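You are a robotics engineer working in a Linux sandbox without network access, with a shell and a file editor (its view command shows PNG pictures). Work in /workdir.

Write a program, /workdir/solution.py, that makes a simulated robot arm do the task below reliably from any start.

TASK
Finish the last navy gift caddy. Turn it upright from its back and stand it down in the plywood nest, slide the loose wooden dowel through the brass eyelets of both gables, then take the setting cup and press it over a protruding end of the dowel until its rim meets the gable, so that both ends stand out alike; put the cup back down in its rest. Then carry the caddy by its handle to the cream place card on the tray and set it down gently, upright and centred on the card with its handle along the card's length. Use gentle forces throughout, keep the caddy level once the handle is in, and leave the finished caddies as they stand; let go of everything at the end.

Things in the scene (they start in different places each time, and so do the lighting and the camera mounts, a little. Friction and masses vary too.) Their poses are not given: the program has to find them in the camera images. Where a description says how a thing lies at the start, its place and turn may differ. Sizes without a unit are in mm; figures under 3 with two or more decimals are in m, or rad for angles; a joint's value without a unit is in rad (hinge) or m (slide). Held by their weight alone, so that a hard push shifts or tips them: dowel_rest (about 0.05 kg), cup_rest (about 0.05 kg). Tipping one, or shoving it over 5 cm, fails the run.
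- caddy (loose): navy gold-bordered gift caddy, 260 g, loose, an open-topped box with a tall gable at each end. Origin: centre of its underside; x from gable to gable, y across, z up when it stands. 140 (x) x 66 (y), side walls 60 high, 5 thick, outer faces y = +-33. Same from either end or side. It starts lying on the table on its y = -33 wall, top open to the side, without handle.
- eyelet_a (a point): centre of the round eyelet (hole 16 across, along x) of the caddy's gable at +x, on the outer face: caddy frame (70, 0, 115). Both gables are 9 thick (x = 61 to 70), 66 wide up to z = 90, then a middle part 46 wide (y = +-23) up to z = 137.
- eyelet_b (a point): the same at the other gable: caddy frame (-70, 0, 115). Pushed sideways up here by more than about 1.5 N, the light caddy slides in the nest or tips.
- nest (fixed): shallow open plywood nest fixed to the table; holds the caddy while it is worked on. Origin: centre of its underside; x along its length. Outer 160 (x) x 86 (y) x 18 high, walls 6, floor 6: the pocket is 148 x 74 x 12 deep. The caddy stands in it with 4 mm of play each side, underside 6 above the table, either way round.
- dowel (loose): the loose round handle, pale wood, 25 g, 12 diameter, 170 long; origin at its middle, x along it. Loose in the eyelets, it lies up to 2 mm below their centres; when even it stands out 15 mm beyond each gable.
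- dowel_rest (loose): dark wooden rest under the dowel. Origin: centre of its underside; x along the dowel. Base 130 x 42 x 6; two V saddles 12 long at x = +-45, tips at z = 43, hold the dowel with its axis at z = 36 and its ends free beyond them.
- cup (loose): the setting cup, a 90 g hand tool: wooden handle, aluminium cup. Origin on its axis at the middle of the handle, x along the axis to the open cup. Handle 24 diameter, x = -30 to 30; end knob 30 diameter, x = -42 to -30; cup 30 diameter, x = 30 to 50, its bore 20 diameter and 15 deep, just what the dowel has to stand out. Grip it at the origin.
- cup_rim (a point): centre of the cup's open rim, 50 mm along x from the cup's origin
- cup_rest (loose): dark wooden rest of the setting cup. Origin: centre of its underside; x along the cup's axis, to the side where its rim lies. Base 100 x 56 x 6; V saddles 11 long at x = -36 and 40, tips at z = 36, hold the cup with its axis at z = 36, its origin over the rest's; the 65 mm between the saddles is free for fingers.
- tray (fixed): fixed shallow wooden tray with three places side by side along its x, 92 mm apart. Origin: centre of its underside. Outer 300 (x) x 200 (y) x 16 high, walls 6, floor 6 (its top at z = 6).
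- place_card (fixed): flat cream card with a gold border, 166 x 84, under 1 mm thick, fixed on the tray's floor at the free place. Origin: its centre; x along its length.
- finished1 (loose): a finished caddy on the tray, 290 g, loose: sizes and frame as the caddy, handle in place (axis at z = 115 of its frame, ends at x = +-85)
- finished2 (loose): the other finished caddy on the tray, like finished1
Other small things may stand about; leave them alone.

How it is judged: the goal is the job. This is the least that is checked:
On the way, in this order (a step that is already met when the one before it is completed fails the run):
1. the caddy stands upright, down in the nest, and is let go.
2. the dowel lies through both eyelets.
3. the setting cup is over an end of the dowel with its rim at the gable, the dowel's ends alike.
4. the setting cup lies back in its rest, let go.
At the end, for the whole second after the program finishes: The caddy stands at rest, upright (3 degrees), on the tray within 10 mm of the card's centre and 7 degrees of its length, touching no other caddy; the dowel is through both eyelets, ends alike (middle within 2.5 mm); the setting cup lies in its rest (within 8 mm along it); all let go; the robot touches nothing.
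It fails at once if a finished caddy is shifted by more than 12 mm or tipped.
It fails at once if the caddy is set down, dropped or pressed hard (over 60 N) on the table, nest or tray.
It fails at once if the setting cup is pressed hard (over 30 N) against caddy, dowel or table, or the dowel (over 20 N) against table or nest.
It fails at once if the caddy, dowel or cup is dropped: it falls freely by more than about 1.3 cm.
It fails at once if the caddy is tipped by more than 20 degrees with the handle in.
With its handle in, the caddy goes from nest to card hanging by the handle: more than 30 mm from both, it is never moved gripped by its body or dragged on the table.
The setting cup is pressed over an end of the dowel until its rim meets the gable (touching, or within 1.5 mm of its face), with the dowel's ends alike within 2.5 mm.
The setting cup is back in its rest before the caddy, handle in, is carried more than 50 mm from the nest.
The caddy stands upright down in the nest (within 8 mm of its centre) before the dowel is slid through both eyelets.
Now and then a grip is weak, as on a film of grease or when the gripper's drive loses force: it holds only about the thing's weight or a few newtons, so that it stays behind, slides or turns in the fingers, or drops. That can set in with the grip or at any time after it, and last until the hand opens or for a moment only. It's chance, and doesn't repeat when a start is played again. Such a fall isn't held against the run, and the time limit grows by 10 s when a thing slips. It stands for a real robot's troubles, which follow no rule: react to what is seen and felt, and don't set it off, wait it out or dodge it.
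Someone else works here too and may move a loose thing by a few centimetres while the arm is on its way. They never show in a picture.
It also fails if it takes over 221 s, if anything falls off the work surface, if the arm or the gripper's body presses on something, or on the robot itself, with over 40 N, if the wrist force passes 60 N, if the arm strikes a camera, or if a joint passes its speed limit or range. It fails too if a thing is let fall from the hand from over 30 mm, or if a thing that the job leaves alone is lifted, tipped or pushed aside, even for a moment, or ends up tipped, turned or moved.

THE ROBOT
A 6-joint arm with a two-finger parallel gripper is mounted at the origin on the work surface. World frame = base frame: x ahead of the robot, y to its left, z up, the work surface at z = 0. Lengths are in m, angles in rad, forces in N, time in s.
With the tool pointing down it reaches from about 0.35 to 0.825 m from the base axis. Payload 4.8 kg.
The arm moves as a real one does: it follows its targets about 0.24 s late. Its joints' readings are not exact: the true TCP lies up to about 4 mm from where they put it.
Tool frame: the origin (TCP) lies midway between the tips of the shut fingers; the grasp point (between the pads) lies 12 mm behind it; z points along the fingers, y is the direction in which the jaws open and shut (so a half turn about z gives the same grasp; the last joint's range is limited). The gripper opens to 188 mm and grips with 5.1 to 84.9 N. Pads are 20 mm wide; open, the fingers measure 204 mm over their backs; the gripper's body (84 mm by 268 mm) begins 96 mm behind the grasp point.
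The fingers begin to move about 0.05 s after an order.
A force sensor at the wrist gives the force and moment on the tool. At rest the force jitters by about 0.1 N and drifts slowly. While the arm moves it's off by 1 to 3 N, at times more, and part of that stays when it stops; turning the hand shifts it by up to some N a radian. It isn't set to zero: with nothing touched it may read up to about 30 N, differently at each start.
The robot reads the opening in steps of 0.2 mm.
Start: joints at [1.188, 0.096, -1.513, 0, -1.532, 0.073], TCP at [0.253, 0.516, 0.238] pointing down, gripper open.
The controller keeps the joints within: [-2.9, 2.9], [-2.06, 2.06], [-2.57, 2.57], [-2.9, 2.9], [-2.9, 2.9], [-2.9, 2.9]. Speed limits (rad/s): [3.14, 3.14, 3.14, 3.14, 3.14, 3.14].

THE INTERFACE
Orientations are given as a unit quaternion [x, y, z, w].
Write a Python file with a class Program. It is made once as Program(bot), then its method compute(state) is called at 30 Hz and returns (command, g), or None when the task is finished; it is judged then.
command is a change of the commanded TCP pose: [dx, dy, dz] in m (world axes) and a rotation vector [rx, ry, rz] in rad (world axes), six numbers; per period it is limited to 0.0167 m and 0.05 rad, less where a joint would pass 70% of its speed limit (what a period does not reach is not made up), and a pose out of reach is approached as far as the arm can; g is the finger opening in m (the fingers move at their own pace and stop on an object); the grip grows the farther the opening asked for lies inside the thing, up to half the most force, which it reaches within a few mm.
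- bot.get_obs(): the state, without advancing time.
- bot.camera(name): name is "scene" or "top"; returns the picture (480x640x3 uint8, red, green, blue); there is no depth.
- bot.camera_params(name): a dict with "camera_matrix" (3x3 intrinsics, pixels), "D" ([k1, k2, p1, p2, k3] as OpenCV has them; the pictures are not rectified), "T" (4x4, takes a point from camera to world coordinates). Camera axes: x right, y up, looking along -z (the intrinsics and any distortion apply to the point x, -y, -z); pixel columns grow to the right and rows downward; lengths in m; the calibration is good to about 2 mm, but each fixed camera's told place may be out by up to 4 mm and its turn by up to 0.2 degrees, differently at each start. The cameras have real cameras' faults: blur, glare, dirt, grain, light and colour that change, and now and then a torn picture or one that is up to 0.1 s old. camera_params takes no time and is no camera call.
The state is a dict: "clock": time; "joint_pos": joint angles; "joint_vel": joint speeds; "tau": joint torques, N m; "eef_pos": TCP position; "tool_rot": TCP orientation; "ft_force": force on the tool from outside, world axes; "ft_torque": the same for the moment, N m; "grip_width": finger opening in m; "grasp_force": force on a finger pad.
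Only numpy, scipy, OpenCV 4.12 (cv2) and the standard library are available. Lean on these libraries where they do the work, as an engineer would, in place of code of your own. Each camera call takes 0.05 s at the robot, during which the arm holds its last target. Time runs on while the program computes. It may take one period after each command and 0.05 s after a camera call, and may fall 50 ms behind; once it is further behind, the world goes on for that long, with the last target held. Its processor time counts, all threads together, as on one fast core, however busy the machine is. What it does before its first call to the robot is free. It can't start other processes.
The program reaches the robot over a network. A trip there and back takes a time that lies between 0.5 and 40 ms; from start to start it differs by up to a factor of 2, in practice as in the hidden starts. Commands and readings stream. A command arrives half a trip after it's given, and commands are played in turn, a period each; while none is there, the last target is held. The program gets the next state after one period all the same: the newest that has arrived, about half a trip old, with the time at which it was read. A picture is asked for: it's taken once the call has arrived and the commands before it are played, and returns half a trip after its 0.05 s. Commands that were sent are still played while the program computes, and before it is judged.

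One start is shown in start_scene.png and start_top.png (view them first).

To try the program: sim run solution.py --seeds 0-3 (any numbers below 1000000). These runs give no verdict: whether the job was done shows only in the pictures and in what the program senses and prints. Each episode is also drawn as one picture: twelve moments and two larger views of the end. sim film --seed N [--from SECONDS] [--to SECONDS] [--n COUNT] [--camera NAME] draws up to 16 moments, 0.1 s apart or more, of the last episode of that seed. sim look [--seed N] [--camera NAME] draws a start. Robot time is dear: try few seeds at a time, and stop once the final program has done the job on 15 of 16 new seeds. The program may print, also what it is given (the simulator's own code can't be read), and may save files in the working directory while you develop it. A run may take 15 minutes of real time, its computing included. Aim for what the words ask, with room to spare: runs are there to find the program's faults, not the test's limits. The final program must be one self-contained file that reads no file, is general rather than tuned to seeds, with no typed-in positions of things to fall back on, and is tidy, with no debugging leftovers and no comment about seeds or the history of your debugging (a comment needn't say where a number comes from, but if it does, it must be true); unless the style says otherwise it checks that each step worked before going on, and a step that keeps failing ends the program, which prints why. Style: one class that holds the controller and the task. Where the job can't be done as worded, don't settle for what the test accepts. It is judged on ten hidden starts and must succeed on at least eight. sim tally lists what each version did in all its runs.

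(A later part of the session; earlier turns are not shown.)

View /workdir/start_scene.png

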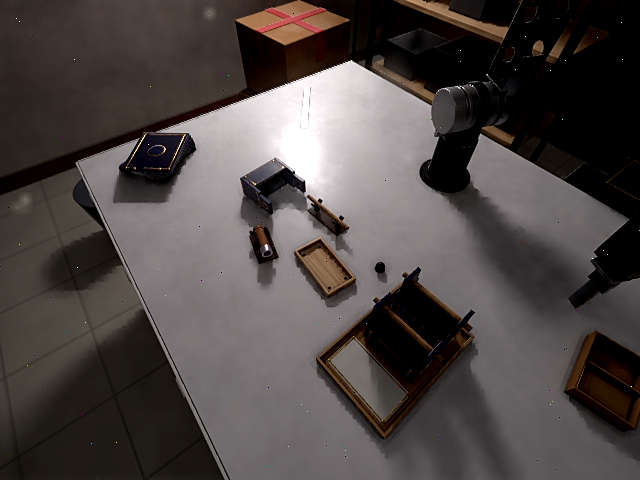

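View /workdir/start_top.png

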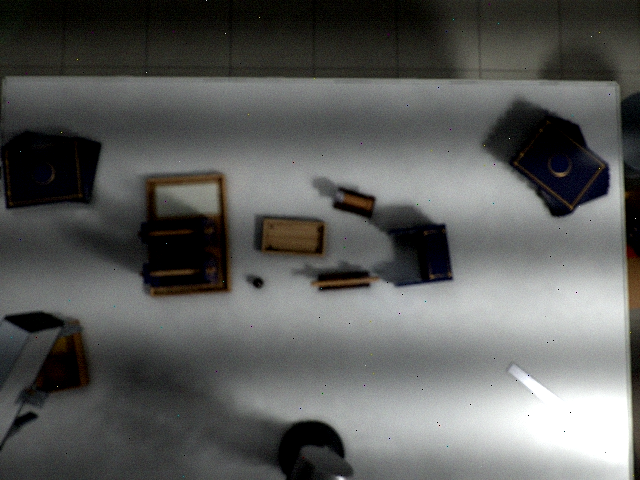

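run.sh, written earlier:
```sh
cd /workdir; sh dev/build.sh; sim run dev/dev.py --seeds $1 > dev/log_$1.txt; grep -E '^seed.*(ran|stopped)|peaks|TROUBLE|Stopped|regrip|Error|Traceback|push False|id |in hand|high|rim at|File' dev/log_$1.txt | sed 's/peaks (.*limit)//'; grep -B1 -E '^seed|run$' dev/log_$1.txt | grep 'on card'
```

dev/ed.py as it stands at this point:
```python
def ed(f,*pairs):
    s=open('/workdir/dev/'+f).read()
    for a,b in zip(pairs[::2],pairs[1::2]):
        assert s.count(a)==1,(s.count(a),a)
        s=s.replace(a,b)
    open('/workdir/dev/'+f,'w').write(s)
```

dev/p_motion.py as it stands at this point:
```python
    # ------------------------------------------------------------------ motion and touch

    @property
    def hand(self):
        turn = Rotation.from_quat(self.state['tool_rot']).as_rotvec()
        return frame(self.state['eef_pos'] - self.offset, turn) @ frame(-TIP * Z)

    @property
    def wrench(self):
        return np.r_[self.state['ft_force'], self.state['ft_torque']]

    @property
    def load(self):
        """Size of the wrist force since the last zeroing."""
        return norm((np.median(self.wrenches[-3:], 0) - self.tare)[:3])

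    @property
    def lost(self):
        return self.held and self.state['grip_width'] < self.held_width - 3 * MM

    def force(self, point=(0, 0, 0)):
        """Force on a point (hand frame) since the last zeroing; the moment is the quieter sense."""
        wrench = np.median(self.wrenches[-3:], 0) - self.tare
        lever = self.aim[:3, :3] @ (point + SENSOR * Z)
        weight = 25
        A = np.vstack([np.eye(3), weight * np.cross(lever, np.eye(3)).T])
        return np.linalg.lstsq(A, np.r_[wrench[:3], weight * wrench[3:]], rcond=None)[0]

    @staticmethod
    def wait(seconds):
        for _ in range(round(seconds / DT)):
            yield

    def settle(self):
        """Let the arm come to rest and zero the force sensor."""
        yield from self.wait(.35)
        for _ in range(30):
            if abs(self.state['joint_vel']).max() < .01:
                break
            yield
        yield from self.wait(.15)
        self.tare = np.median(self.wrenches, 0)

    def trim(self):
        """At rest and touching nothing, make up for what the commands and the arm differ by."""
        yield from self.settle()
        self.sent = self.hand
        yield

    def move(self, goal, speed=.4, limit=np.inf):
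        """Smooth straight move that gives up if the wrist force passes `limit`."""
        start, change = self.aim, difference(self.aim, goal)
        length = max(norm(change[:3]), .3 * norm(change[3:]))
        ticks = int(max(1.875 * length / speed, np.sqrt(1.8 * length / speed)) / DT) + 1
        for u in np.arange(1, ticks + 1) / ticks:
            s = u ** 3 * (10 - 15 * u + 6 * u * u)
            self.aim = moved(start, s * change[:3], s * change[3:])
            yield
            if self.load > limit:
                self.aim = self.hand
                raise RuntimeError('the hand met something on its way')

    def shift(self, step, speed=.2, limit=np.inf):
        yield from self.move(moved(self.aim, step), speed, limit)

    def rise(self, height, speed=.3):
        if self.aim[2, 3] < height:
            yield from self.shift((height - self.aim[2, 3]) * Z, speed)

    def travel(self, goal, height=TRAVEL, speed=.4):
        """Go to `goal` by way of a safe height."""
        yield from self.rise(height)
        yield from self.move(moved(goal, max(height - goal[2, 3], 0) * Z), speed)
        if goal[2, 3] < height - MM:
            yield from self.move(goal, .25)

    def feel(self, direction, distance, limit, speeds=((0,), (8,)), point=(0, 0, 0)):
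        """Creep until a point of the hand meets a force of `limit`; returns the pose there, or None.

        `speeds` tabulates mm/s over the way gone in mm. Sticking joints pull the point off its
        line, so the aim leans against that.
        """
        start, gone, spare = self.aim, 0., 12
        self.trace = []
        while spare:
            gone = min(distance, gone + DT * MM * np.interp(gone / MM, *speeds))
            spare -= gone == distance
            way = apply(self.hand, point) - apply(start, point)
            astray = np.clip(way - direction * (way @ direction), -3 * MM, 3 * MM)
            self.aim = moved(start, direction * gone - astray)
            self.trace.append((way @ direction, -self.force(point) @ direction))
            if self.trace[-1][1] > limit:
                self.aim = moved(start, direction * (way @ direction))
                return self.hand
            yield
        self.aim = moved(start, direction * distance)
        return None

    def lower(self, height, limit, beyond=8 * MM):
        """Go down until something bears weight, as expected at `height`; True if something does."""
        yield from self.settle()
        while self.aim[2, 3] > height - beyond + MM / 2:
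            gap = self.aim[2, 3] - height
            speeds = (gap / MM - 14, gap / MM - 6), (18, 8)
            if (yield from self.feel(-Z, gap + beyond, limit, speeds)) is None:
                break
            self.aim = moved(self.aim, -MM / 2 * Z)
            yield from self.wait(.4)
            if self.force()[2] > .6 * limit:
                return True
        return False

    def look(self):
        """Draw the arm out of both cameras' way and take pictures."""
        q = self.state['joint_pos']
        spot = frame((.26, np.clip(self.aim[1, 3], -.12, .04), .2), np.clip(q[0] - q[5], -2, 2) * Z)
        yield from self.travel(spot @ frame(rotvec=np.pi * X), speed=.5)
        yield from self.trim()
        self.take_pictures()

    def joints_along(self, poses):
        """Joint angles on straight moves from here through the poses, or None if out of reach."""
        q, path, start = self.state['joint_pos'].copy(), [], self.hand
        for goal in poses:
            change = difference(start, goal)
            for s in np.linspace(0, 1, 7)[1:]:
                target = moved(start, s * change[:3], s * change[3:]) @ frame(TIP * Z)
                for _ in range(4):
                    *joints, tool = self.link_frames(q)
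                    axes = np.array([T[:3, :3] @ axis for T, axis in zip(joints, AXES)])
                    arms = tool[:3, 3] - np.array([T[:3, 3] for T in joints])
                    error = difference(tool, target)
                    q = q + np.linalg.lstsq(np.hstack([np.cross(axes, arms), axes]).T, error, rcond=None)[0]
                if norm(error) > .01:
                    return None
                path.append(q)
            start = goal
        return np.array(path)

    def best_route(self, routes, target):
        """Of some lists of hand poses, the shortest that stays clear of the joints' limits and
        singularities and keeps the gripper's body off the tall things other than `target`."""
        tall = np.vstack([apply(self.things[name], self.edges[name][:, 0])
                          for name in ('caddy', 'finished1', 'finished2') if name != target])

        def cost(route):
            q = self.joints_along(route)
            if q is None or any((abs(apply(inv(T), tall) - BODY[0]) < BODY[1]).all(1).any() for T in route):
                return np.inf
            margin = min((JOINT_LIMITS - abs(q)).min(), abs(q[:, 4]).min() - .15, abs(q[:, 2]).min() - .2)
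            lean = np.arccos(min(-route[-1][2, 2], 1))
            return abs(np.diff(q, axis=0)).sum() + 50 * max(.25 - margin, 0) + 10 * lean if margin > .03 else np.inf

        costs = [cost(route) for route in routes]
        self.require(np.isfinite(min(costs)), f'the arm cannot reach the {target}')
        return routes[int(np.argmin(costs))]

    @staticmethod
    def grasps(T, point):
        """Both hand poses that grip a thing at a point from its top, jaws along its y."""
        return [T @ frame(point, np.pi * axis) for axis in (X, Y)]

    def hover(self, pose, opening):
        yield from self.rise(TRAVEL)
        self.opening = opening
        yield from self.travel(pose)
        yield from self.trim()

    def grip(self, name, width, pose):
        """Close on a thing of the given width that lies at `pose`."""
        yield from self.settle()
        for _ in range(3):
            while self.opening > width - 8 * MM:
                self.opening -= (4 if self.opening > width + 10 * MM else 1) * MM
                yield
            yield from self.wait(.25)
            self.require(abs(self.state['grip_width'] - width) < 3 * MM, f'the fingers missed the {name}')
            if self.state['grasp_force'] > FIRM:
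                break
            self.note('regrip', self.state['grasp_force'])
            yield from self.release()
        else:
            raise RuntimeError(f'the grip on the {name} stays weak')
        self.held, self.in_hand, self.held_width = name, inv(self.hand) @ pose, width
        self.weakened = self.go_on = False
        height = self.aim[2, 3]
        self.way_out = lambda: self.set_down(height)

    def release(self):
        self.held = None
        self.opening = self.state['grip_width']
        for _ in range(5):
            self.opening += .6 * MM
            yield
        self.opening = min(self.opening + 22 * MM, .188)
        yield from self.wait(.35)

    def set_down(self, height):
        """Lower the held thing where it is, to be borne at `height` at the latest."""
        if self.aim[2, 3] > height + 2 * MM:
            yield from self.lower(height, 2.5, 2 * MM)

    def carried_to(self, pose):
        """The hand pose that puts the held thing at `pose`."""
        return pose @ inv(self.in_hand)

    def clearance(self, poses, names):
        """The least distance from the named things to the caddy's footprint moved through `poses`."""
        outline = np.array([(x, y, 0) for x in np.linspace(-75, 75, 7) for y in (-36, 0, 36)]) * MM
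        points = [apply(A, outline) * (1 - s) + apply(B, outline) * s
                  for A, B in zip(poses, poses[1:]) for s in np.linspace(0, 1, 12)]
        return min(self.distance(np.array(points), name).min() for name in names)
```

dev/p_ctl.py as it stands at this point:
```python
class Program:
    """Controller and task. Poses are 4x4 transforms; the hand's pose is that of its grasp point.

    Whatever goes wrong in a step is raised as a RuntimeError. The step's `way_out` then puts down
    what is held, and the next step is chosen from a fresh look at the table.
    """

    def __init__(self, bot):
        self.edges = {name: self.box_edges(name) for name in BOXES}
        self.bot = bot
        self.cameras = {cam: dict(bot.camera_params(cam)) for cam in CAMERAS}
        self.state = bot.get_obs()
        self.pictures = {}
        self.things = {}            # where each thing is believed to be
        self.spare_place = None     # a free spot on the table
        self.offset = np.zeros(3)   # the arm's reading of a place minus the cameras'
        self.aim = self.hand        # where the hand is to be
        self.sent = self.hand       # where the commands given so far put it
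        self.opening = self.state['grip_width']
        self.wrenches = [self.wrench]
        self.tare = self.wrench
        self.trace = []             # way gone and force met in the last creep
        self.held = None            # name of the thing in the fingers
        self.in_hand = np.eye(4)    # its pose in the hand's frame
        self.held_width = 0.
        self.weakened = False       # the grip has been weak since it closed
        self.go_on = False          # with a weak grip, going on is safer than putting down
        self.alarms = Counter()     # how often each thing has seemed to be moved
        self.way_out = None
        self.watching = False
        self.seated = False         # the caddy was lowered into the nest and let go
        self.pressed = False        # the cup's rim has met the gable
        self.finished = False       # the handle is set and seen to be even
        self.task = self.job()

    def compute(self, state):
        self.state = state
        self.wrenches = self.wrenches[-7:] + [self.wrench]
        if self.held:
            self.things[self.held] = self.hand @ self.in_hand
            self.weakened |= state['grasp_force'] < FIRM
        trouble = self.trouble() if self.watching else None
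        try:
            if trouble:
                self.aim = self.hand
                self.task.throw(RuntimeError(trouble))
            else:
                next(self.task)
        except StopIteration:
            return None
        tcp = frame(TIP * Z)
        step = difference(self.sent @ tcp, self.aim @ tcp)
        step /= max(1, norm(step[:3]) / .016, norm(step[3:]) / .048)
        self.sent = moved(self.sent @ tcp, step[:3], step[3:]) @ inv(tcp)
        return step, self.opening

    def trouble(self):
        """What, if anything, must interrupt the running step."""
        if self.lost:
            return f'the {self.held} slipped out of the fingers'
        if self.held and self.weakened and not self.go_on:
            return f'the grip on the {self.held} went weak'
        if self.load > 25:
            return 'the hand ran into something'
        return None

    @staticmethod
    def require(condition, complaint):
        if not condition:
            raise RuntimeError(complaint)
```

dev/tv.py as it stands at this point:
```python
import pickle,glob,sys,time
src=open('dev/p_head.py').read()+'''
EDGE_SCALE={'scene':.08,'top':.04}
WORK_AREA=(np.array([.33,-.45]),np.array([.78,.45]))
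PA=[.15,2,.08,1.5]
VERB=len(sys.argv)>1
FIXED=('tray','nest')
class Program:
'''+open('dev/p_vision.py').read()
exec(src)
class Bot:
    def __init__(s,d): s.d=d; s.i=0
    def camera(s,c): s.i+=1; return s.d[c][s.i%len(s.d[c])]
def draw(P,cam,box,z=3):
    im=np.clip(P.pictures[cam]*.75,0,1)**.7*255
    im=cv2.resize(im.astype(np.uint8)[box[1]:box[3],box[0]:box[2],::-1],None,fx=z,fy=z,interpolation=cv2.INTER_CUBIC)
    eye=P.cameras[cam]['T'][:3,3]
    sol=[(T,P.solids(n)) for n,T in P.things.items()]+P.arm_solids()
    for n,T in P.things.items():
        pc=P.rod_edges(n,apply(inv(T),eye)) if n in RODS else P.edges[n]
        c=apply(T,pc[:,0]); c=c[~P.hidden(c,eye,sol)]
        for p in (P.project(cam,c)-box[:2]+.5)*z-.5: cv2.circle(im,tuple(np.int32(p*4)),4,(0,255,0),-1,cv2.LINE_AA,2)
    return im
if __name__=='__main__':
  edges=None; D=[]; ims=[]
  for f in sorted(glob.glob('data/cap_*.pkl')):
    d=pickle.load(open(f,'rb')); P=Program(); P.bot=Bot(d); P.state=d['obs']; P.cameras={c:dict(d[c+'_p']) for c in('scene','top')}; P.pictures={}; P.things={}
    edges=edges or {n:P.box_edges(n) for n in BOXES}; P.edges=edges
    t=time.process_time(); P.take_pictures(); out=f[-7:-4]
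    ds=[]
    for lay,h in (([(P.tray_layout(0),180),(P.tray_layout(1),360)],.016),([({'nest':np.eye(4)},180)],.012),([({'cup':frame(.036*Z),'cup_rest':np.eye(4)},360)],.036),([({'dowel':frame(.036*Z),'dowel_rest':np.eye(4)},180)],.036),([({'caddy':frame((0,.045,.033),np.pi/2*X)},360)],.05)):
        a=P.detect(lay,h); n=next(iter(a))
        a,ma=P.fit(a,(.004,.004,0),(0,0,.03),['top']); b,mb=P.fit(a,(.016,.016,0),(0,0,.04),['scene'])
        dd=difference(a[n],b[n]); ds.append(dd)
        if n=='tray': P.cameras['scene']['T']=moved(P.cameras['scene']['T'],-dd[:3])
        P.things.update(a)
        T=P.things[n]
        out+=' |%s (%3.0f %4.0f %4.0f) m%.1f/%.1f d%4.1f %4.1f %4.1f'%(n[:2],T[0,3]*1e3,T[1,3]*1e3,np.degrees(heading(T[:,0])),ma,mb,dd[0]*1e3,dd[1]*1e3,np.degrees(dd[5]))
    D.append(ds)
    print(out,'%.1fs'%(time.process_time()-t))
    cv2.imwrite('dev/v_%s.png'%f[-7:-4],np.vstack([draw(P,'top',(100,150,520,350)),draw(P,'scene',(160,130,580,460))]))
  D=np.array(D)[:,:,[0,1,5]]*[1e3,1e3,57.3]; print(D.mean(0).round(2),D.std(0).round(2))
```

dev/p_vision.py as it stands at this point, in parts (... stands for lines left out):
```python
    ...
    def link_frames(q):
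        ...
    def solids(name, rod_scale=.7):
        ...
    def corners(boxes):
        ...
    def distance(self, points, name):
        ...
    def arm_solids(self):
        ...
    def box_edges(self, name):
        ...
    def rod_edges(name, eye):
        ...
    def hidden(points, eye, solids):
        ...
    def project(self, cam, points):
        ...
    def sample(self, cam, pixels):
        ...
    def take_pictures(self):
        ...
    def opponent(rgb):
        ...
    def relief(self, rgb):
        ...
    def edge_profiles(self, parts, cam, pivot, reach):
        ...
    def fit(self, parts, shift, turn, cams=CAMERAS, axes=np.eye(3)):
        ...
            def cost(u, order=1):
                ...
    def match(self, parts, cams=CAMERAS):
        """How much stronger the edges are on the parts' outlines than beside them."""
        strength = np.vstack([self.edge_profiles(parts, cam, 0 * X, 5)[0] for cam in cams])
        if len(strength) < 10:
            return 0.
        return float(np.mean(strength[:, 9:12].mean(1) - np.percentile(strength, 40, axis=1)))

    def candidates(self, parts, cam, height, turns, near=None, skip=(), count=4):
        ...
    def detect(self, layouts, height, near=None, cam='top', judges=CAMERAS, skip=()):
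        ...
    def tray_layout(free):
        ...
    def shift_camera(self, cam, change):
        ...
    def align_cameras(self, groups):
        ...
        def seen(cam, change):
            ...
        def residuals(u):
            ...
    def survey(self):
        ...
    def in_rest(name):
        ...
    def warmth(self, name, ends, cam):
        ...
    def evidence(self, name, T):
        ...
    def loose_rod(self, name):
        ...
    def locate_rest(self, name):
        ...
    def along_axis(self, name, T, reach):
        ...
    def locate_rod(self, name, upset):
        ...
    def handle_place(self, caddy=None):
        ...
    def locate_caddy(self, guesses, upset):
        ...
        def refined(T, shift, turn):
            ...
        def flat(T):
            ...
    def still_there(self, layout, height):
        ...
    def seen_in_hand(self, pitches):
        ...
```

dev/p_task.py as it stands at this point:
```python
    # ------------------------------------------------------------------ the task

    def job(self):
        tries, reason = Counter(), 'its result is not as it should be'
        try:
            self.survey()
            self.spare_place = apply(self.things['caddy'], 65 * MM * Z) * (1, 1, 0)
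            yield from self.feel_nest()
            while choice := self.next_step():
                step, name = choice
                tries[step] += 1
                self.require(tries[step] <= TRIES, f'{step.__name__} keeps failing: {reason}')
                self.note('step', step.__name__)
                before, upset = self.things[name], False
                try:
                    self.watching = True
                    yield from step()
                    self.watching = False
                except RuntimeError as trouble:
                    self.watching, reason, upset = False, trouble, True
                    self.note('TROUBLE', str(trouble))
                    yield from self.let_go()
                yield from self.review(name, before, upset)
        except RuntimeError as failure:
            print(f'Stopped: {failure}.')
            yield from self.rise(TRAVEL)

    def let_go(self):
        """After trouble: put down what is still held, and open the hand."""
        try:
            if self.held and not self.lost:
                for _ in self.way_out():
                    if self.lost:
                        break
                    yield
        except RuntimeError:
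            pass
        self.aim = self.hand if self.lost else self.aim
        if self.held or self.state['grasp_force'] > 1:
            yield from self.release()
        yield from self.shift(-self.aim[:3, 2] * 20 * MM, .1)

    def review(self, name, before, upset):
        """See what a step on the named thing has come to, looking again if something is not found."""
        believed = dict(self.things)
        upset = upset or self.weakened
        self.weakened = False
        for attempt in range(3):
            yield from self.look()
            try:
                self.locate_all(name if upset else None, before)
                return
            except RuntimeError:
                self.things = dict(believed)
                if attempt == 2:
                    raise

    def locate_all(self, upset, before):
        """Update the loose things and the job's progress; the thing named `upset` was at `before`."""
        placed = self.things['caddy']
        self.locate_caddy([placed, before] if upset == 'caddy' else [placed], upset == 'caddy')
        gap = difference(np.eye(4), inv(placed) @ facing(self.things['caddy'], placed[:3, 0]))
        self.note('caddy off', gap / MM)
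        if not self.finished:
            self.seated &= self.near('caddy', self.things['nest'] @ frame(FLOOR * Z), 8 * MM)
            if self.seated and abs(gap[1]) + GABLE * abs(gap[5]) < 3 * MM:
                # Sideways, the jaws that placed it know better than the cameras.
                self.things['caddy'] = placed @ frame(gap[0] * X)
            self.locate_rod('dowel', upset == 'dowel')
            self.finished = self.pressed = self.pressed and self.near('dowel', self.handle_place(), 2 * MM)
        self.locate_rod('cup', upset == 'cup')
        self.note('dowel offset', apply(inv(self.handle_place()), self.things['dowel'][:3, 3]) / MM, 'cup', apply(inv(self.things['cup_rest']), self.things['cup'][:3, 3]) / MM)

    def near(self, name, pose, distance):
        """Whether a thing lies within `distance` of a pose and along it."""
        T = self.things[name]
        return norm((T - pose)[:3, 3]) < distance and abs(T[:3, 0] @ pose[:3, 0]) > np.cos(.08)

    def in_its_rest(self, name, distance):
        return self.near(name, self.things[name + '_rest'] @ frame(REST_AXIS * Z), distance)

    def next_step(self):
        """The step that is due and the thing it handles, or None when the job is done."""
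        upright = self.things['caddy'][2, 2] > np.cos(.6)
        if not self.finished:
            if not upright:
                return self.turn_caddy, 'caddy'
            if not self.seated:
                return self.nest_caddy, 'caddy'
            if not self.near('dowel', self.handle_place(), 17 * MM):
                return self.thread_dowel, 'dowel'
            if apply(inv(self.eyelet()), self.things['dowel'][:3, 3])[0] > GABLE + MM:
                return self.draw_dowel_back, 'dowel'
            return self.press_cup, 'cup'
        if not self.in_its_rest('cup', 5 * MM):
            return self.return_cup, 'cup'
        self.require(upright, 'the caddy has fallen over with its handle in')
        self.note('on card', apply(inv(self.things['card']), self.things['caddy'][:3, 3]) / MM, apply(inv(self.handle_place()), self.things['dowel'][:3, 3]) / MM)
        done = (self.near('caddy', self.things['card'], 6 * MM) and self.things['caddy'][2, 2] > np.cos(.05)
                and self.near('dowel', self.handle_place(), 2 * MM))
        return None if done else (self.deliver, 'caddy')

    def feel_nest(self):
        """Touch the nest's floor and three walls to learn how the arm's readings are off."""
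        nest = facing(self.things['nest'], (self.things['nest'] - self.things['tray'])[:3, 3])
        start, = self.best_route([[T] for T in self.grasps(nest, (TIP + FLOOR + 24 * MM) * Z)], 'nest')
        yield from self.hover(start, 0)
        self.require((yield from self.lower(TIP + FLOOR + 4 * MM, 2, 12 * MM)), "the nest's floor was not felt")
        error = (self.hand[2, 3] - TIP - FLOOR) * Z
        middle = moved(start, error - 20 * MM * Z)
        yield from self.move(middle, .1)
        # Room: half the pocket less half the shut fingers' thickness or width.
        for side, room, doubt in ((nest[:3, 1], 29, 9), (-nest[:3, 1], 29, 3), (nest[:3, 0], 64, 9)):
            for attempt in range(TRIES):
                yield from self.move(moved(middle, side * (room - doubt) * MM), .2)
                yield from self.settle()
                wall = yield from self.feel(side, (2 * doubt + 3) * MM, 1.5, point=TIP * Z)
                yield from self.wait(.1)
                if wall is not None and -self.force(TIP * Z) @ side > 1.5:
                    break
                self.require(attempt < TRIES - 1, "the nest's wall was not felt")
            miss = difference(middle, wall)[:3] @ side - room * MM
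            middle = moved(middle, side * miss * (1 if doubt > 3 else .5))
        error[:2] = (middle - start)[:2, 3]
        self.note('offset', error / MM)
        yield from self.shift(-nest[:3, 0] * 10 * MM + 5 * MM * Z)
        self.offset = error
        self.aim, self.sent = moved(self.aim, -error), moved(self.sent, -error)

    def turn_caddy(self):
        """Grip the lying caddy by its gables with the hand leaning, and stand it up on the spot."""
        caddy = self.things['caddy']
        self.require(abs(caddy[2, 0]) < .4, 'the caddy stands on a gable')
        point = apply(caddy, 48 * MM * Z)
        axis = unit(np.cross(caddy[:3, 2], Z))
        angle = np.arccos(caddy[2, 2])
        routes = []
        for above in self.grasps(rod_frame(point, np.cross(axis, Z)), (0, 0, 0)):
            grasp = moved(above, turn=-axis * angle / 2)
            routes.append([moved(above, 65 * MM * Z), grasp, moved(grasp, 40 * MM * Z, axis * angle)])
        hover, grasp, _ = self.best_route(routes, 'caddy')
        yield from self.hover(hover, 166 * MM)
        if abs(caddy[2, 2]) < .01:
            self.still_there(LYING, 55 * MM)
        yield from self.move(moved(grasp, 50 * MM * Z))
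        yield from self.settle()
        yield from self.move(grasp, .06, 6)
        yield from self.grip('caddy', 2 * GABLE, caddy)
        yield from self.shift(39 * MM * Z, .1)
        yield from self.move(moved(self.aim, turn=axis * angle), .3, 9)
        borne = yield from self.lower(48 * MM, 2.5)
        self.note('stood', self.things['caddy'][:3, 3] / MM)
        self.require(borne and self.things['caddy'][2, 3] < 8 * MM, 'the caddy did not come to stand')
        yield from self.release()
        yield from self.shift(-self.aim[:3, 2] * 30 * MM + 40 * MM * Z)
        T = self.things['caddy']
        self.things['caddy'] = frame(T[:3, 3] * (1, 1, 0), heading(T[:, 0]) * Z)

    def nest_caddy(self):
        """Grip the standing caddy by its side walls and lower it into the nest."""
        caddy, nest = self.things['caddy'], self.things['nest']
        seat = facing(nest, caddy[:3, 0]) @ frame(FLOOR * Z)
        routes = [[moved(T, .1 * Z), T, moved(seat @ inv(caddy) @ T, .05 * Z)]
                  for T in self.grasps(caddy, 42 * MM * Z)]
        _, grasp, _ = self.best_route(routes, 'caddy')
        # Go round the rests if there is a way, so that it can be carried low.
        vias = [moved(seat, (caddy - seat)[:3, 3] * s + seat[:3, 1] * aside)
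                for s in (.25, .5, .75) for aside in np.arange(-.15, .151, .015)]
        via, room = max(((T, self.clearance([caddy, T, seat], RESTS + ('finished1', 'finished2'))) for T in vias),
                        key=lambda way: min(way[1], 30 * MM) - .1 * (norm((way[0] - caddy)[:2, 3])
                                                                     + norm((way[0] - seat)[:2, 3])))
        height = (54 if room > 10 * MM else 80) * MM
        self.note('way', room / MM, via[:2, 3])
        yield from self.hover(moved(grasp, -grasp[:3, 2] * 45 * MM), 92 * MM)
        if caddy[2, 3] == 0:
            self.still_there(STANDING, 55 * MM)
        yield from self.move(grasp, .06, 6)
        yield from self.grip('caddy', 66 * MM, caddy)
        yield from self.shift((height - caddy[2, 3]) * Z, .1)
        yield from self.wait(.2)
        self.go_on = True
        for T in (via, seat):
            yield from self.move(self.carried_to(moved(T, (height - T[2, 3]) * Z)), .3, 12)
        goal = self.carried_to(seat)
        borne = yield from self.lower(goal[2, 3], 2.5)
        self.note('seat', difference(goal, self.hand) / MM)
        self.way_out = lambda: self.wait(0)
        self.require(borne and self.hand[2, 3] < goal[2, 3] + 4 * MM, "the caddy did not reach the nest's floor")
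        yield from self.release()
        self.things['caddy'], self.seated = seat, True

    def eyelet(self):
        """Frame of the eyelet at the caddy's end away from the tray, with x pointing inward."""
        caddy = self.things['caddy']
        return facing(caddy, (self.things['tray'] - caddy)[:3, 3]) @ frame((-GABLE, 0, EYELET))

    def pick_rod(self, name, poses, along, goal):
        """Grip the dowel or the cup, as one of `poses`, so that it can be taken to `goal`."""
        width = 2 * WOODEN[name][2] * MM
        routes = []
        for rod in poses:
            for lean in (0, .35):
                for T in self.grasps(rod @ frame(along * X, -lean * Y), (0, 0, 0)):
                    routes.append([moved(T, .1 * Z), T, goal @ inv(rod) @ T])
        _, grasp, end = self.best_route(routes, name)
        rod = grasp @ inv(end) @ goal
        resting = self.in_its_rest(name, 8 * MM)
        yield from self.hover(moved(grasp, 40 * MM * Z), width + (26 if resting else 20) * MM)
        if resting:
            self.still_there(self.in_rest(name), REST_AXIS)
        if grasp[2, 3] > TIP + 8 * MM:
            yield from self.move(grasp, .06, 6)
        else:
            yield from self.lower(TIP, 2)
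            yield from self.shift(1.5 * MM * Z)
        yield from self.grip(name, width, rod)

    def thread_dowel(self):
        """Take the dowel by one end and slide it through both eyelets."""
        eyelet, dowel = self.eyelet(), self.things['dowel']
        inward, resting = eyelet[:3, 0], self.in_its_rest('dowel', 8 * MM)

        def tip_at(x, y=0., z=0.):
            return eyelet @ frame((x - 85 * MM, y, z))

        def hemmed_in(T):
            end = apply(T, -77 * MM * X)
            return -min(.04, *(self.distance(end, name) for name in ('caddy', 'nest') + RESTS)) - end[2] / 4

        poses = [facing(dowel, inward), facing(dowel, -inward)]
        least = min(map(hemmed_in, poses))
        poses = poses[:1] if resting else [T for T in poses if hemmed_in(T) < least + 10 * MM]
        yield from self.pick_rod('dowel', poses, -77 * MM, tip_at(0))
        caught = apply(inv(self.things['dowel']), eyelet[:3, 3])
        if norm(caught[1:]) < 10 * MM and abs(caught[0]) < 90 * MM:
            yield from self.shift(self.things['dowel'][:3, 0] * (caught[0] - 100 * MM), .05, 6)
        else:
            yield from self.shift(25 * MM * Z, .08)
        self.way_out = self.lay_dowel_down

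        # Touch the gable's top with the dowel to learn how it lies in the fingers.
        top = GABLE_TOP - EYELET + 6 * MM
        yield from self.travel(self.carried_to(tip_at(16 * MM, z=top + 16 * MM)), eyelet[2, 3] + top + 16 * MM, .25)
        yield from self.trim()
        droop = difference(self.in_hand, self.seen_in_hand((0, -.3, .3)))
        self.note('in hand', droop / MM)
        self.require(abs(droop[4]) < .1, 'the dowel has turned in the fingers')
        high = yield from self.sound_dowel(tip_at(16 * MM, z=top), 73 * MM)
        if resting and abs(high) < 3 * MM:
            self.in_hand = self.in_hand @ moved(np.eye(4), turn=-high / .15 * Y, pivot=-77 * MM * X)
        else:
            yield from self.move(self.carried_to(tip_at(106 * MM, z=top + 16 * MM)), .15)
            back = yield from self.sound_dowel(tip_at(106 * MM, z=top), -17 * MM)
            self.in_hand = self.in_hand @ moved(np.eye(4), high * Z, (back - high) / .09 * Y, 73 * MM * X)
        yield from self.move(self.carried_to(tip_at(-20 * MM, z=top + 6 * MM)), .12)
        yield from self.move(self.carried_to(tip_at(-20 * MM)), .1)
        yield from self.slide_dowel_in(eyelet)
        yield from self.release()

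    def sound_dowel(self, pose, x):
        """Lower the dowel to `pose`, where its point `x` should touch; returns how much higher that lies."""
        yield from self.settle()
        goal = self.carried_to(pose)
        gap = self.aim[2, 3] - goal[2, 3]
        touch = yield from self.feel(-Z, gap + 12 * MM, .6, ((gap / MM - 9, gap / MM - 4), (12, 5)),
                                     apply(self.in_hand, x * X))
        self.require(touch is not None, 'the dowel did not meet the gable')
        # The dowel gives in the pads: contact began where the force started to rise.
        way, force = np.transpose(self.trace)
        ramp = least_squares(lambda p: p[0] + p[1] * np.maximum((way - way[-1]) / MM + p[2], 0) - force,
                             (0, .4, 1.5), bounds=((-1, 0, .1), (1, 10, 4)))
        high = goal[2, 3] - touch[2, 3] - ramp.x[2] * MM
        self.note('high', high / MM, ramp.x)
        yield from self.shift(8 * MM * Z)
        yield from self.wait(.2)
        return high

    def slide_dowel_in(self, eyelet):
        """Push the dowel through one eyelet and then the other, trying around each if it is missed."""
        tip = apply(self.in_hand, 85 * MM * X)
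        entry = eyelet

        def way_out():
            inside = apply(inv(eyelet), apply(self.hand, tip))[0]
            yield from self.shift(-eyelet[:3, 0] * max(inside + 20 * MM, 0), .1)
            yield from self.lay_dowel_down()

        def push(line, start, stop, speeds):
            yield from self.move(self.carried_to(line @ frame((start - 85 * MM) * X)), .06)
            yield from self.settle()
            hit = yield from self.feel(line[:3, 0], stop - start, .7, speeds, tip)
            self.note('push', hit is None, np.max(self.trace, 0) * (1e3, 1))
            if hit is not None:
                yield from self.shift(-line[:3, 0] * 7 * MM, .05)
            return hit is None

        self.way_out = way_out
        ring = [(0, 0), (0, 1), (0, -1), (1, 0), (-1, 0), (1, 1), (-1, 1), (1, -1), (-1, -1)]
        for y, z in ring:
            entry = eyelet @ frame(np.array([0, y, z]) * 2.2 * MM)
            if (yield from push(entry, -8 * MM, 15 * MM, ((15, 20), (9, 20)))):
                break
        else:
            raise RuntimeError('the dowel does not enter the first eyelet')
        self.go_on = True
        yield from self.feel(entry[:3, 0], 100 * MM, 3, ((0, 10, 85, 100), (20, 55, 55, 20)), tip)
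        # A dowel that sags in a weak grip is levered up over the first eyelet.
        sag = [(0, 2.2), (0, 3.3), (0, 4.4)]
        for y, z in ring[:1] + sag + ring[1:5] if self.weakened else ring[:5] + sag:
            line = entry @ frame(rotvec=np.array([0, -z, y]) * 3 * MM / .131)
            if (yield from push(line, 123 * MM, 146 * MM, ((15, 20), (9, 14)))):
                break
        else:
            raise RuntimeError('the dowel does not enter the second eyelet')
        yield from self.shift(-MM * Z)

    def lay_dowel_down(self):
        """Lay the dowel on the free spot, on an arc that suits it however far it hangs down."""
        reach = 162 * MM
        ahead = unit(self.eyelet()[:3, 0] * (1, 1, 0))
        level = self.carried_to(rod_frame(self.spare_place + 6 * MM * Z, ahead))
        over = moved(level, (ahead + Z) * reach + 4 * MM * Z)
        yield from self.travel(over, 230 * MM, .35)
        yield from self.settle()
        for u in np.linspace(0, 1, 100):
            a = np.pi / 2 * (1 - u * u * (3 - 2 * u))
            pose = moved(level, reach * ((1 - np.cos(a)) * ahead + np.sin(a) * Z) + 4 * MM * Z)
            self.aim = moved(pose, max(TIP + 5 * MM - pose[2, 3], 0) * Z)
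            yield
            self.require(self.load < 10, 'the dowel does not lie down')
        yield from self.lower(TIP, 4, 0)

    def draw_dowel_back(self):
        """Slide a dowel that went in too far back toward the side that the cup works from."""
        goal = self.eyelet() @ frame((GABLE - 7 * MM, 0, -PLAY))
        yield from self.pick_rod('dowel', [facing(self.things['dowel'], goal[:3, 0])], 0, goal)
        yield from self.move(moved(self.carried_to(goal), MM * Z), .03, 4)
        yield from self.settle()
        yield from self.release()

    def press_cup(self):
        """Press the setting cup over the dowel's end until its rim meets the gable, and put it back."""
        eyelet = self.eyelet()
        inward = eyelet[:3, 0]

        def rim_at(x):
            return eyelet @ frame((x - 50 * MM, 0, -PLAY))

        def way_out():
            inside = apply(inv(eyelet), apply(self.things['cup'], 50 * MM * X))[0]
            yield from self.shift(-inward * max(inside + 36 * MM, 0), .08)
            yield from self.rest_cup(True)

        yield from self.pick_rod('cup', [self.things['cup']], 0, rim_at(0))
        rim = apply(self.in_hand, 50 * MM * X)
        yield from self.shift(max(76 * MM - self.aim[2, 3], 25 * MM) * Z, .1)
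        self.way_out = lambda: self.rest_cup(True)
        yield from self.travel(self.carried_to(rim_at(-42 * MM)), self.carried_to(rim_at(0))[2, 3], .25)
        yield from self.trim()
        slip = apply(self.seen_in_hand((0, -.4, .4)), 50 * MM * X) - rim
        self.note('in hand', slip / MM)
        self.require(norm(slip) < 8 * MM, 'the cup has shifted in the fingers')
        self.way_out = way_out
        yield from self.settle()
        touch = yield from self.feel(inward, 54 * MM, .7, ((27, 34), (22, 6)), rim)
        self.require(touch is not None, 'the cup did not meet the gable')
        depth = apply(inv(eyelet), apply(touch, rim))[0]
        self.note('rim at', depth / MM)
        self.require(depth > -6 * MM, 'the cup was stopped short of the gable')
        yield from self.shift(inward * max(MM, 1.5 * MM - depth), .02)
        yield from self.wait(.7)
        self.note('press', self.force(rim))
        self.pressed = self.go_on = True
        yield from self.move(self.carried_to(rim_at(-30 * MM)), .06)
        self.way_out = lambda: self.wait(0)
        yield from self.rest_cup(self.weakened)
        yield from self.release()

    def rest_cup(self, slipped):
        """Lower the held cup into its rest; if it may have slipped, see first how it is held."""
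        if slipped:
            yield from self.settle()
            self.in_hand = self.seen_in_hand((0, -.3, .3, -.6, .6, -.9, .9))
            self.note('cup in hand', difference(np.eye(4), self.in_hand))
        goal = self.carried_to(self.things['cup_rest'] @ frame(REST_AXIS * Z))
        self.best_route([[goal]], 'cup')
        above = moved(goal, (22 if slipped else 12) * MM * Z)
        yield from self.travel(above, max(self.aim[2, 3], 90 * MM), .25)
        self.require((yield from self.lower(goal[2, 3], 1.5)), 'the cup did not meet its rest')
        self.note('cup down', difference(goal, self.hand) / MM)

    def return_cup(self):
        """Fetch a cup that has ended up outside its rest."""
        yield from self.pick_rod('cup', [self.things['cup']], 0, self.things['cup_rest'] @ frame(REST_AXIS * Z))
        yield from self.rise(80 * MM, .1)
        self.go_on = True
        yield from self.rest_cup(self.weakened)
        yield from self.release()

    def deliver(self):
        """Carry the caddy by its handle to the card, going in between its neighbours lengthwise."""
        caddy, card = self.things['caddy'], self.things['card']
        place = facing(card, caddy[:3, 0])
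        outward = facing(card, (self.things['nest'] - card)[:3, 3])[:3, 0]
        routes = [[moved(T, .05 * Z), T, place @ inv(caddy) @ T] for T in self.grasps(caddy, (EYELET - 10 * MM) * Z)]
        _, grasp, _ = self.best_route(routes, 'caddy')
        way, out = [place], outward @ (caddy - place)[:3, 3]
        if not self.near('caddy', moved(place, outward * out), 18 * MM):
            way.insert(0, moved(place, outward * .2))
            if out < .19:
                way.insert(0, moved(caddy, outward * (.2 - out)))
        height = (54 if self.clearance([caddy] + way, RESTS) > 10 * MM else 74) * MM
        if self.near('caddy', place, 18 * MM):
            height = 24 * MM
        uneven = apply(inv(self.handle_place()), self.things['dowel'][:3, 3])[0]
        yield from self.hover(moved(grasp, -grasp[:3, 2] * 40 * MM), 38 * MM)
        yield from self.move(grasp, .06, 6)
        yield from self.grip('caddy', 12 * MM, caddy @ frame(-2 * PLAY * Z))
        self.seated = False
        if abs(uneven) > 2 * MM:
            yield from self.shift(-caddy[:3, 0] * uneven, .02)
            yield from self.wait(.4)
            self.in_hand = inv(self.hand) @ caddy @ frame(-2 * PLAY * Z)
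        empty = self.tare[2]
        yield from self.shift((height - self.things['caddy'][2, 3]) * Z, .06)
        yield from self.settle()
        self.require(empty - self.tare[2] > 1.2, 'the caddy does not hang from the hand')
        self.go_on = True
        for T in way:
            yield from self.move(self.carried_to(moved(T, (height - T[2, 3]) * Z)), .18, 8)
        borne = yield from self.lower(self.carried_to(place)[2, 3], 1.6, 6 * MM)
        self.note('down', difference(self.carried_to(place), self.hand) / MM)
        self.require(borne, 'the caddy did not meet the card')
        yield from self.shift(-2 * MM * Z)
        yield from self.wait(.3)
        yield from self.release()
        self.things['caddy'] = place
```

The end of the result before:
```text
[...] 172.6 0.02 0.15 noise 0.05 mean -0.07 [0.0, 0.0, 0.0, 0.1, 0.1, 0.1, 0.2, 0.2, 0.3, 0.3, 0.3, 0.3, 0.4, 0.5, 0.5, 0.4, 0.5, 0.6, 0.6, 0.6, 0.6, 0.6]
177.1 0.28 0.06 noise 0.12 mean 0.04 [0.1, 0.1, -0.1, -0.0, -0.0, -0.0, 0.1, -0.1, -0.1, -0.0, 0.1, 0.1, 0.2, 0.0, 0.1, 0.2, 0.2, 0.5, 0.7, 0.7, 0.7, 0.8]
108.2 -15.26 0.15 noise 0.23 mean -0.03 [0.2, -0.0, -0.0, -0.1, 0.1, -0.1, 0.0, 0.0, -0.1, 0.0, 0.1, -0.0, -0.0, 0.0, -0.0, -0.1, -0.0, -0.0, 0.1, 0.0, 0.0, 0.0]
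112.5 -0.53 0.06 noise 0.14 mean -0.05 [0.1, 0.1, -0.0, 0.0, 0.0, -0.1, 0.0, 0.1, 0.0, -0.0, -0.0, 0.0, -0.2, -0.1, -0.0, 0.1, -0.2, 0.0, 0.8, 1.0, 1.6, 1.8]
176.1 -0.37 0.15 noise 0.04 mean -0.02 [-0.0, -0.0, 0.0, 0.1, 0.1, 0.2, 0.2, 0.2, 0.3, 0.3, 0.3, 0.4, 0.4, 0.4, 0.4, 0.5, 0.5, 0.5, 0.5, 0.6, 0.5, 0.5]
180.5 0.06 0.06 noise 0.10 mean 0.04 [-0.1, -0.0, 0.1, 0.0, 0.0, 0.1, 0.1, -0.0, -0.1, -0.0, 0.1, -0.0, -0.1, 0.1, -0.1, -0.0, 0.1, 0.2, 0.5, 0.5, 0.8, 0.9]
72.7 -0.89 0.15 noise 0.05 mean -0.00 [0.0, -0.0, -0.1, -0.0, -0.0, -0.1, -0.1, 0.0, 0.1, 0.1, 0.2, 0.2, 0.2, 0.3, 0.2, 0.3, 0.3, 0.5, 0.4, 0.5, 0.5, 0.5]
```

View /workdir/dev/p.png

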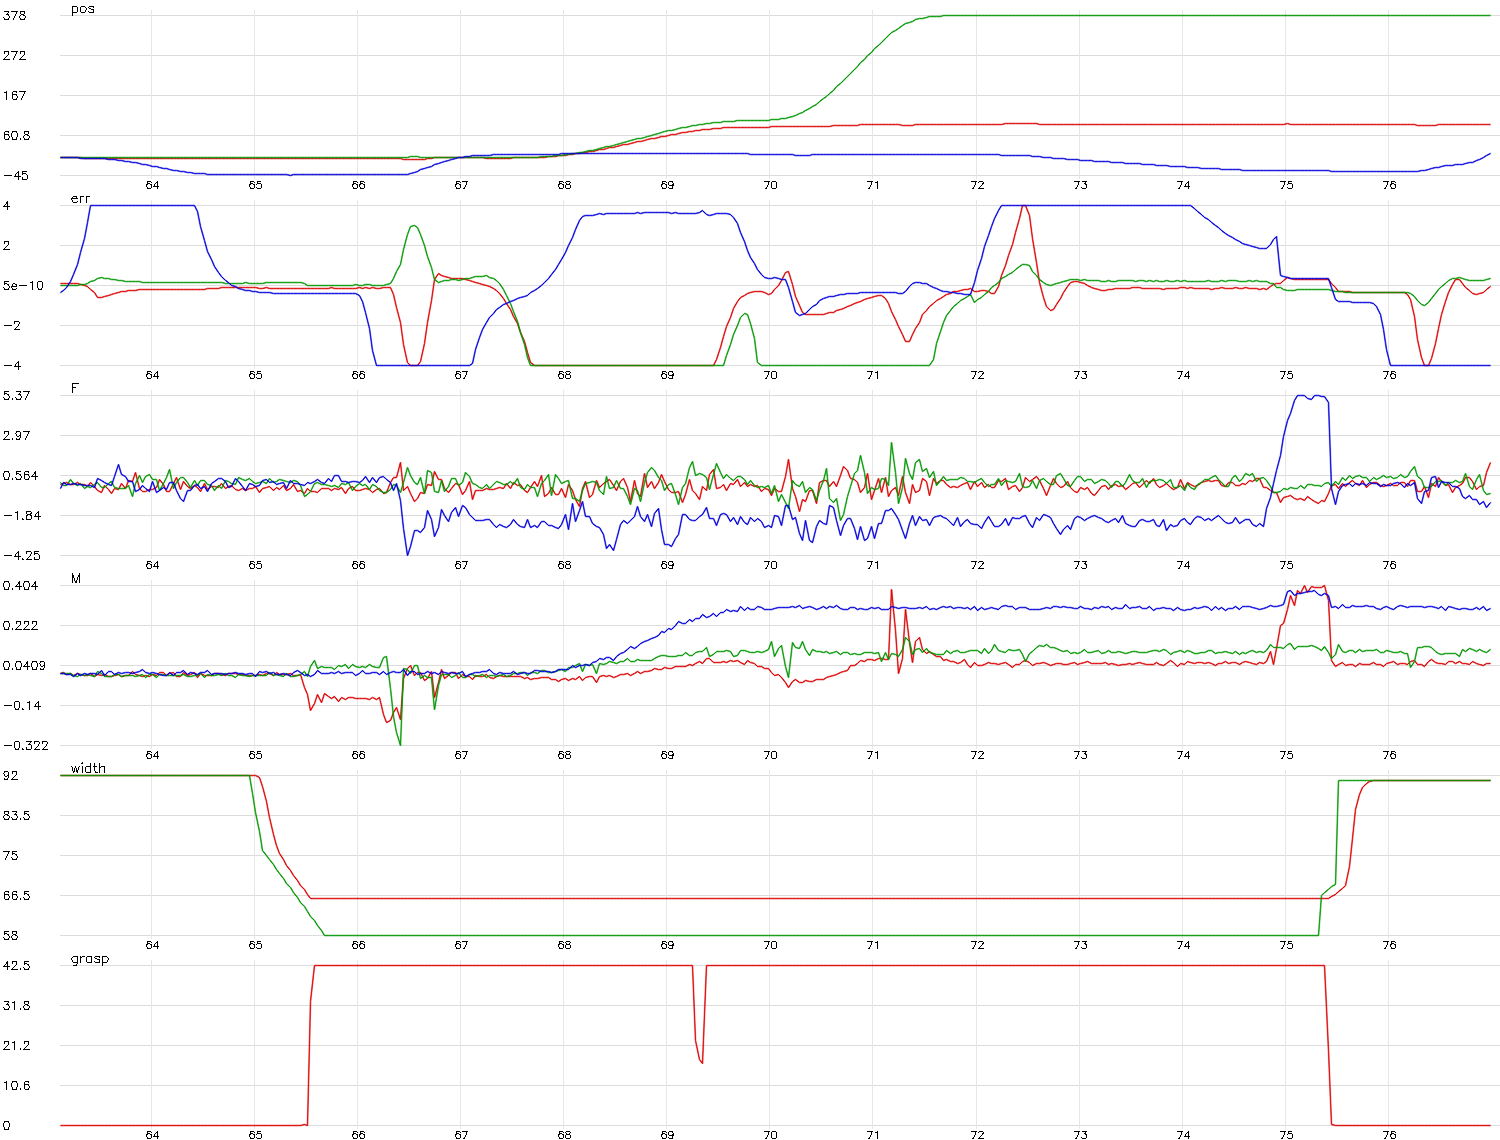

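```bash
cd /workdir; python3 - <<'E'
import sys; sys.path.insert(0,'/workdir/dev')
from ed import ed
s=open('dev/p_motion.py').read()
a=s.index("    def force("); b=s.index("    @staticmethod\n    def wait")
s=s[:a]+'''    def resistance(self, direction, point=(0, 0, 0)):
        """Force against `direction` at a point of the hand, since the last zeroing.

        Where the point has a lever about the sensor, the moment is by far the quieter signal.
        """
        wrench = np.median(self.wrenches[-3:], 0) - self.tare
        lever = np.cross(self.aim[:3, :3] @ (point + SENSOR * Z), direction)
        weight = 25 ** 2
        return -(wrench[:3] @ direction + weight * wrench[3:] @ lever) / (1 + weight * lever @ lever)

'''+s[b:]
open('dev/p_motion.py','w').write(s)
ed('p_motion.py',
'''            self.trace.append((way @ direction, -self.force(point) @ direction))
            if self.trace[-1][1] > limit:
                self.aim = moved(start, direction * (way @ direction))
                return self.hand
''','''            self.trace.append((way @ direction, self.resistance(direction, point)))
            if self.trace[-1][1] > limit:
                contact, gone, spare = self.hand, min(way @ direction, distance), 12
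                self.aim = moved(start, direction * gone)
                yield from self.wait(.1)
                if self.resistance(direction, point) > .6 * limit:  # else only a jolt of the arm
                    return contact
''',
"if self.force()[2] > .6 * limit:","if self.resistance(-Z) > .6 * limit:",
"        self.weakened = self.go_on = False\n","        self.weakened, self.go_on, self.weak_ticks = False, False, 0\n")
ed('p_ctl.py',
"            self.weakened |= state['grasp_force'] < FIRM\n","            self.weak_ticks = self.weak_ticks + 1 if state['grasp_force'] < FIRM else 0\n            self.weakened |= self.weak_ticks > 0\n",
"if self.held and self.weakened and not self.go_on:","if self.held and self.weak_ticks > 3 and not self.go_on:",
"        self.weakened = False  ","        self.weak_ticks = 0         # for how many periods the grip has now been weak\n        self.weakened = False  ")
ed('p_vision.py',
'''        """How much stronger the edges are on the parts' outlines than beside them."""''',
'''        """How much stronger the edges are on the parts' outlines than beside them.

        It counts for less the less of the outline is in sight.
        """''',
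"        return float(np.mean(strength[:, 9:12].mean(1) - np.percentile(strength, 40, axis=1)))",
'''        pieces = sum(len(self.edges[name]) if name in BOXES else 40 for name in parts) * len(cams)
        gain = np.sum(strength[:, 9:12].mean(1) - np.percentile(strength, 40, axis=1))
        return float(gain / (.75 * len(strength) + .12 * pieces))''')
ed('p_task.py',
'''            for attempt in range(TRIES):
                yield from self.move(moved(middle, side * (room - doubt) * MM), .2)
                yield from self.settle()
                wall = yield from self.feel(side, (2 * doubt + 3) * MM, 1.5, point=TIP * Z)
                yield from self.wait(.1)
                if wall is not None and -self.force(TIP * Z) @ side > 1.5:
                    break
                self.require(attempt < TRIES - 1, "the nest's wall was not felt")
''','''            yield from self.move(moved(middle, side * (room - doubt) * MM), .2)
            yield from self.settle()
            wall = yield from self.feel(side, (2 * doubt + 5) * MM, 1.5, point=TIP * Z)
            self.require(wall is not None, "the nest's wall was not felt")
''',
"goal[2, 3] + 4 * MM, \"the caddy did not","goal[2, 3] + 8 * MM, \"the caddy did not",
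"yield from self.shift(1.5 * MM * Z)","yield from self.shift(2 * MM * Z)",
"        yield from self.lower(TIP, 4, 0)\n","        yield from self.shift(-2 * MM * Z)\n        yield from self.wait(.4)\n",
"self.note('press', self.force(rim))","self.note('press', self.resistance(inward, rim))",
"feel(inward, 54 * MM, .7,","feel(inward, 54 * MM, .6,",
'''        yield from self.travel(self.carried_to(tip_at(16 * MM, z=top + 16 * MM)), eyelet[2, 3] + top + 16 * MM, .25)
        yield from self.trim()
        droop = difference(self.in_hand, self.seen_in_hand((0, -.3, .3)))
        self.note('in hand', droop / MM)
        self.require(abs(droop[4]) < .1, 'the dowel has turned in the fingers')
        high = yield from self.sound_dowel(tip_at(16 * MM, z=top), 73 * MM)
        if resting and abs(high) < 3 * MM:
            self.in_hand = self.in_hand @ moved(np.eye(4), turn=-high / .15 * Y, pivot=-77 * MM * X)
        else:
            yield from self.move(self.carried_to(tip_at(106 * MM, z=top + 16 * MM)), .15)
            back = yield from self.sound_dowel(tip_at(106 * MM, z=top), -17 * MM)
            self.in_hand = self.in_hand @ moved(np.eye(4), high * Z, (back - high) / .09 * Y, 73 * MM * X)
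''','''        yield from self.travel(self.carried_to(tip_at(-15 * MM, z=top + 14 * MM)), eyelet[2, 3] + top + 14 * MM, .25)
        yield from self.trim()
        seen = self.seen_in_hand((0, -.25, .25, -.55, .55))
        droop = abs(difference(self.in_hand, seen)[4])
        self.note('in hand', difference(self.in_hand, seen) / MM)
        self.require(droop < .35, 'the dowel has turned in the fingers')
        if droop > .05:
            self.in_hand = seen
            yield from self.move(self.carried_to(tip_at(-15 * MM, z=top + 14 * MM)), .2)
        high = yield from self.sound_dowel(tip_at(16 * MM, z=top), 73 * MM, .45)
        self.in_hand = self.in_hand @ moved(np.eye(4), turn=-high / .15 * Y, pivot=-77 * MM * X)
        if self.weakened or not resting or droop > .05 or abs(high) > 2.5 * MM:
            high = yield from self.sound_dowel(tip_at(106 * MM, z=top), -17 * MM, .9)
            self.in_hand = self.in_hand @ moved(np.eye(4), turn=high / .09 * Y, pivot=73 * MM * X)
''',
'''    def sound_dowel(self, pose, x):
        """Lower the dowel to `pose`, where its point `x` should touch; returns how much higher that lies."""
        yield from self.settle()
        goal = self.carried_to(pose)
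        gap = self.aim[2, 3] - goal[2, 3]
        touch = yield from self.feel(-Z, gap + 12 * MM, .6, ((gap / MM - 9, gap / MM - 4), (12, 5)),
                                     apply(self.in_hand, x * X))
''','''    def sound_dowel(self, pose, x, limit):
        """Lower the dowel to `pose`, where its point `x` should touch; returns how much higher that lies."""
        goal = self.carried_to(pose)
        yield from self.move(moved(goal, 10 * MM * Z), .15)
        yield from self.settle()
        touch = yield from self.feel(-Z, 22 * MM, limit, ((3, 7), (10, 5)), apply(self.in_hand, x * X))
''',
'''        way, force = np.transpose(self.trace)
        ramp = least_squares(lambda p: p[0] + p[1] * np.maximum((way - way[-1]) / MM + p[2], 0) - force,
                             (0, .4, 1.5), bounds=((-1, 0, .1), (1, 10, 4)))
        high = goal[2, 3] - touch[2, 3] - ramp.x[2] * MM
        self.note('high', high / MM, ramp.x)
        yield from self.shift(8 * MM * Z)
''','''        way, force = np.transpose(self.trace)
        give = max(np.arange(.2, 3.1, .1) * MM,
                   key=lambda d: np.corrcoef(np.maximum(way - way[-1] + d, 0), force)[0, 1])
        high = goal[2, 3] - touch[2, 3] - give
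        self.note('high', high / MM, give / MM)
        yield from self.shift(10 * MM * Z)
''',
'''            hit = yield from self.feel(line[:3, 0], stop - start, .7, speeds, tip)
''','''            rubbing = .6 * max(abs(self.tare[2] - free) - .4, 0)
            hit = yield from self.feel(line[:3, 0], stop - start, .6 + rubbing, speeds, tip)
''',
"        entry = eyelet\n","        free = self.tare[2]\n",
)
E
sh dev/run.sh 12-19
```

```text
seed 12: ran (139.27 s, 7.0 s of it while the program computed)
  : {'wrist_N': 11.01, 'joint_speed': 0.45}
    id 64469
      71.8 in hand [  1.6    0.48   0.28   0.   -16.03   0.  ]
      75.6 high -0.96 2.0
     101.5 in hand [1.34 0.42 1.71]
     105.7 rim at -0.27
     122.3 regrip 6.5
seed 13: ran (148.89 s, 8.24 s of it while the program computed)
  : {'wrist_N': 10.88, 'joint_speed': 0.42}; upsets: ['caddy was moved 32 mm at 21.9 s']
    id 39313
      24.0 TROUBLE the caddy was moved
      82.4 in hand [ 2.43  0.13 -0.52 -0.    0.67 -0.  ]
      86.0 high -0.77 1.5
     111.7 in hand [0.15 0.05 0.21]
     116.6 rim at 1.27
seed 14: ran (146.32 s, 7.33 s of it while the program computed)
  : {'wrist_N': 11.26, 'joint_speed': 0.59}
    id 104060
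      73.7 in hand [ 0.77 -0.58  0.44  0.   -1.64  0.  ]
      77.2 high -0.41 1.0
     100.3 regrip 1.86
     104.9 in hand [ 3.75  0.   -0.1 ]
     110.2 rim at 4.29
     127.1 regrip 5.68
seed 15: ran (135.84 s, 6.69 s of it while the program computed)
  : {'wrist_N': 11.74, 'joint_speed': 0.44}
    id 37773
      69.9 in hand [-1.27 -0.12  0.4  -0.    8.08 -0.  ]
      73.5 high -0.63 1.5
      99.5 in hand [-0.55 -0.34  1.04]
     103.8 rim at 0.18
seed 16: ran (204.86 s, 14.62 s of it while the program computed)
  : {'wrist_N': 10.7, 'joint_speed': 0.48}; upsets: ['caddy was moved 20 mm at 23.4 s']
    id 91927
      25.3 TROUBLE the caddy was moved
      80.0 in hand [ 2.17 -0.02  0.86 -0.    7.86  0.  ]
      83.4 high -1.09 0.9
     104.9 regrip 22.18
     106.9 TROUBLE the hand met something on its way
     117.8 TROUBLE the hand met something on its way
     128.5 TROUBLE the hand met something on its way
     139.4 TROUBLE the hand met something on its way
     156.8 in hand [ 3.73 -0.47 -0.28 -0.   -8.24 -0.  ]
     160.8 high 2.85 1.2
     164.6 high -0.08 0.4
     187.8 TROUBLE the hand met something on its way
     198.6 TROUBLE the hand met something on its way
    Stopped: draw_dowel_back keeps failing: the hand met something on its way.
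seed 17: ran (138.32 s, 6.69 s of it while the program computed)
  : {'wrist_N': 12.17, 'joint_speed': 0.47}
    id 211987
      71.4 in hand [ 1.56 -0.54 -1.26 -0.   17.34  0.  ]
      75.0 high -1.01 1.9
     100.9 in hand [1.16 0.29 1.21]
     105.4 rim at -0.49
seed 18: ran (151.76 s, 8.64 s of it while the program computed)
  : {'wrist_N': 11.21, 'joint_speed': 0.48}; upsets: ['caddy was moved 35 mm at 22.9 s']
    id 89970
      24.9 TROUBLE the caddy was moved
      79.3 regrip 1.33
      84.0 in hand [-1.07  0.14  0.21  0.    9.21  0.  ]
      87.5 high -1.06 1.6
     113.3 in hand [-2.58 -0.35  2.21]
     118.2 rim at 1.48
seed 19: ran (137.91 s, 7.2 s of it while the program computed)
  : {'wrist_N': 10.52, 'joint_speed': 0.49}
    id 67705
      71.5 in hand [-7.2   0.42  0.11 -0.    1.47 -0.  ]
      75.2 high -0.8 2.3
     100.9 in hand [-0.03 -0.24 -0.88]
     105.8 rim at 1.11
     137.4 on card [ 1.23 -1.    0.  ] [-0.4  0.   0. ]
     147.0 on card [-1.24  0.16  0.  ] [-0.87  0.    0.  ]
     144.4 on card [0.54 0.02 0.  ] [-0.67 -0.    0.  ]
     133.9 on card [0.51 0.89 0.  ] [-0.33  0.    0.  ]
     136.4 on card [-1.55 -1.42  0.  ] [-0.23  0.    0.  ]
     149.8 on card [-0.32  2.12  0.  ] [-0.55 -0.    0.  ]
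     136.0 on card [-0.68 -0.44  0.  ] [-0.36  0.    0.  ]
```

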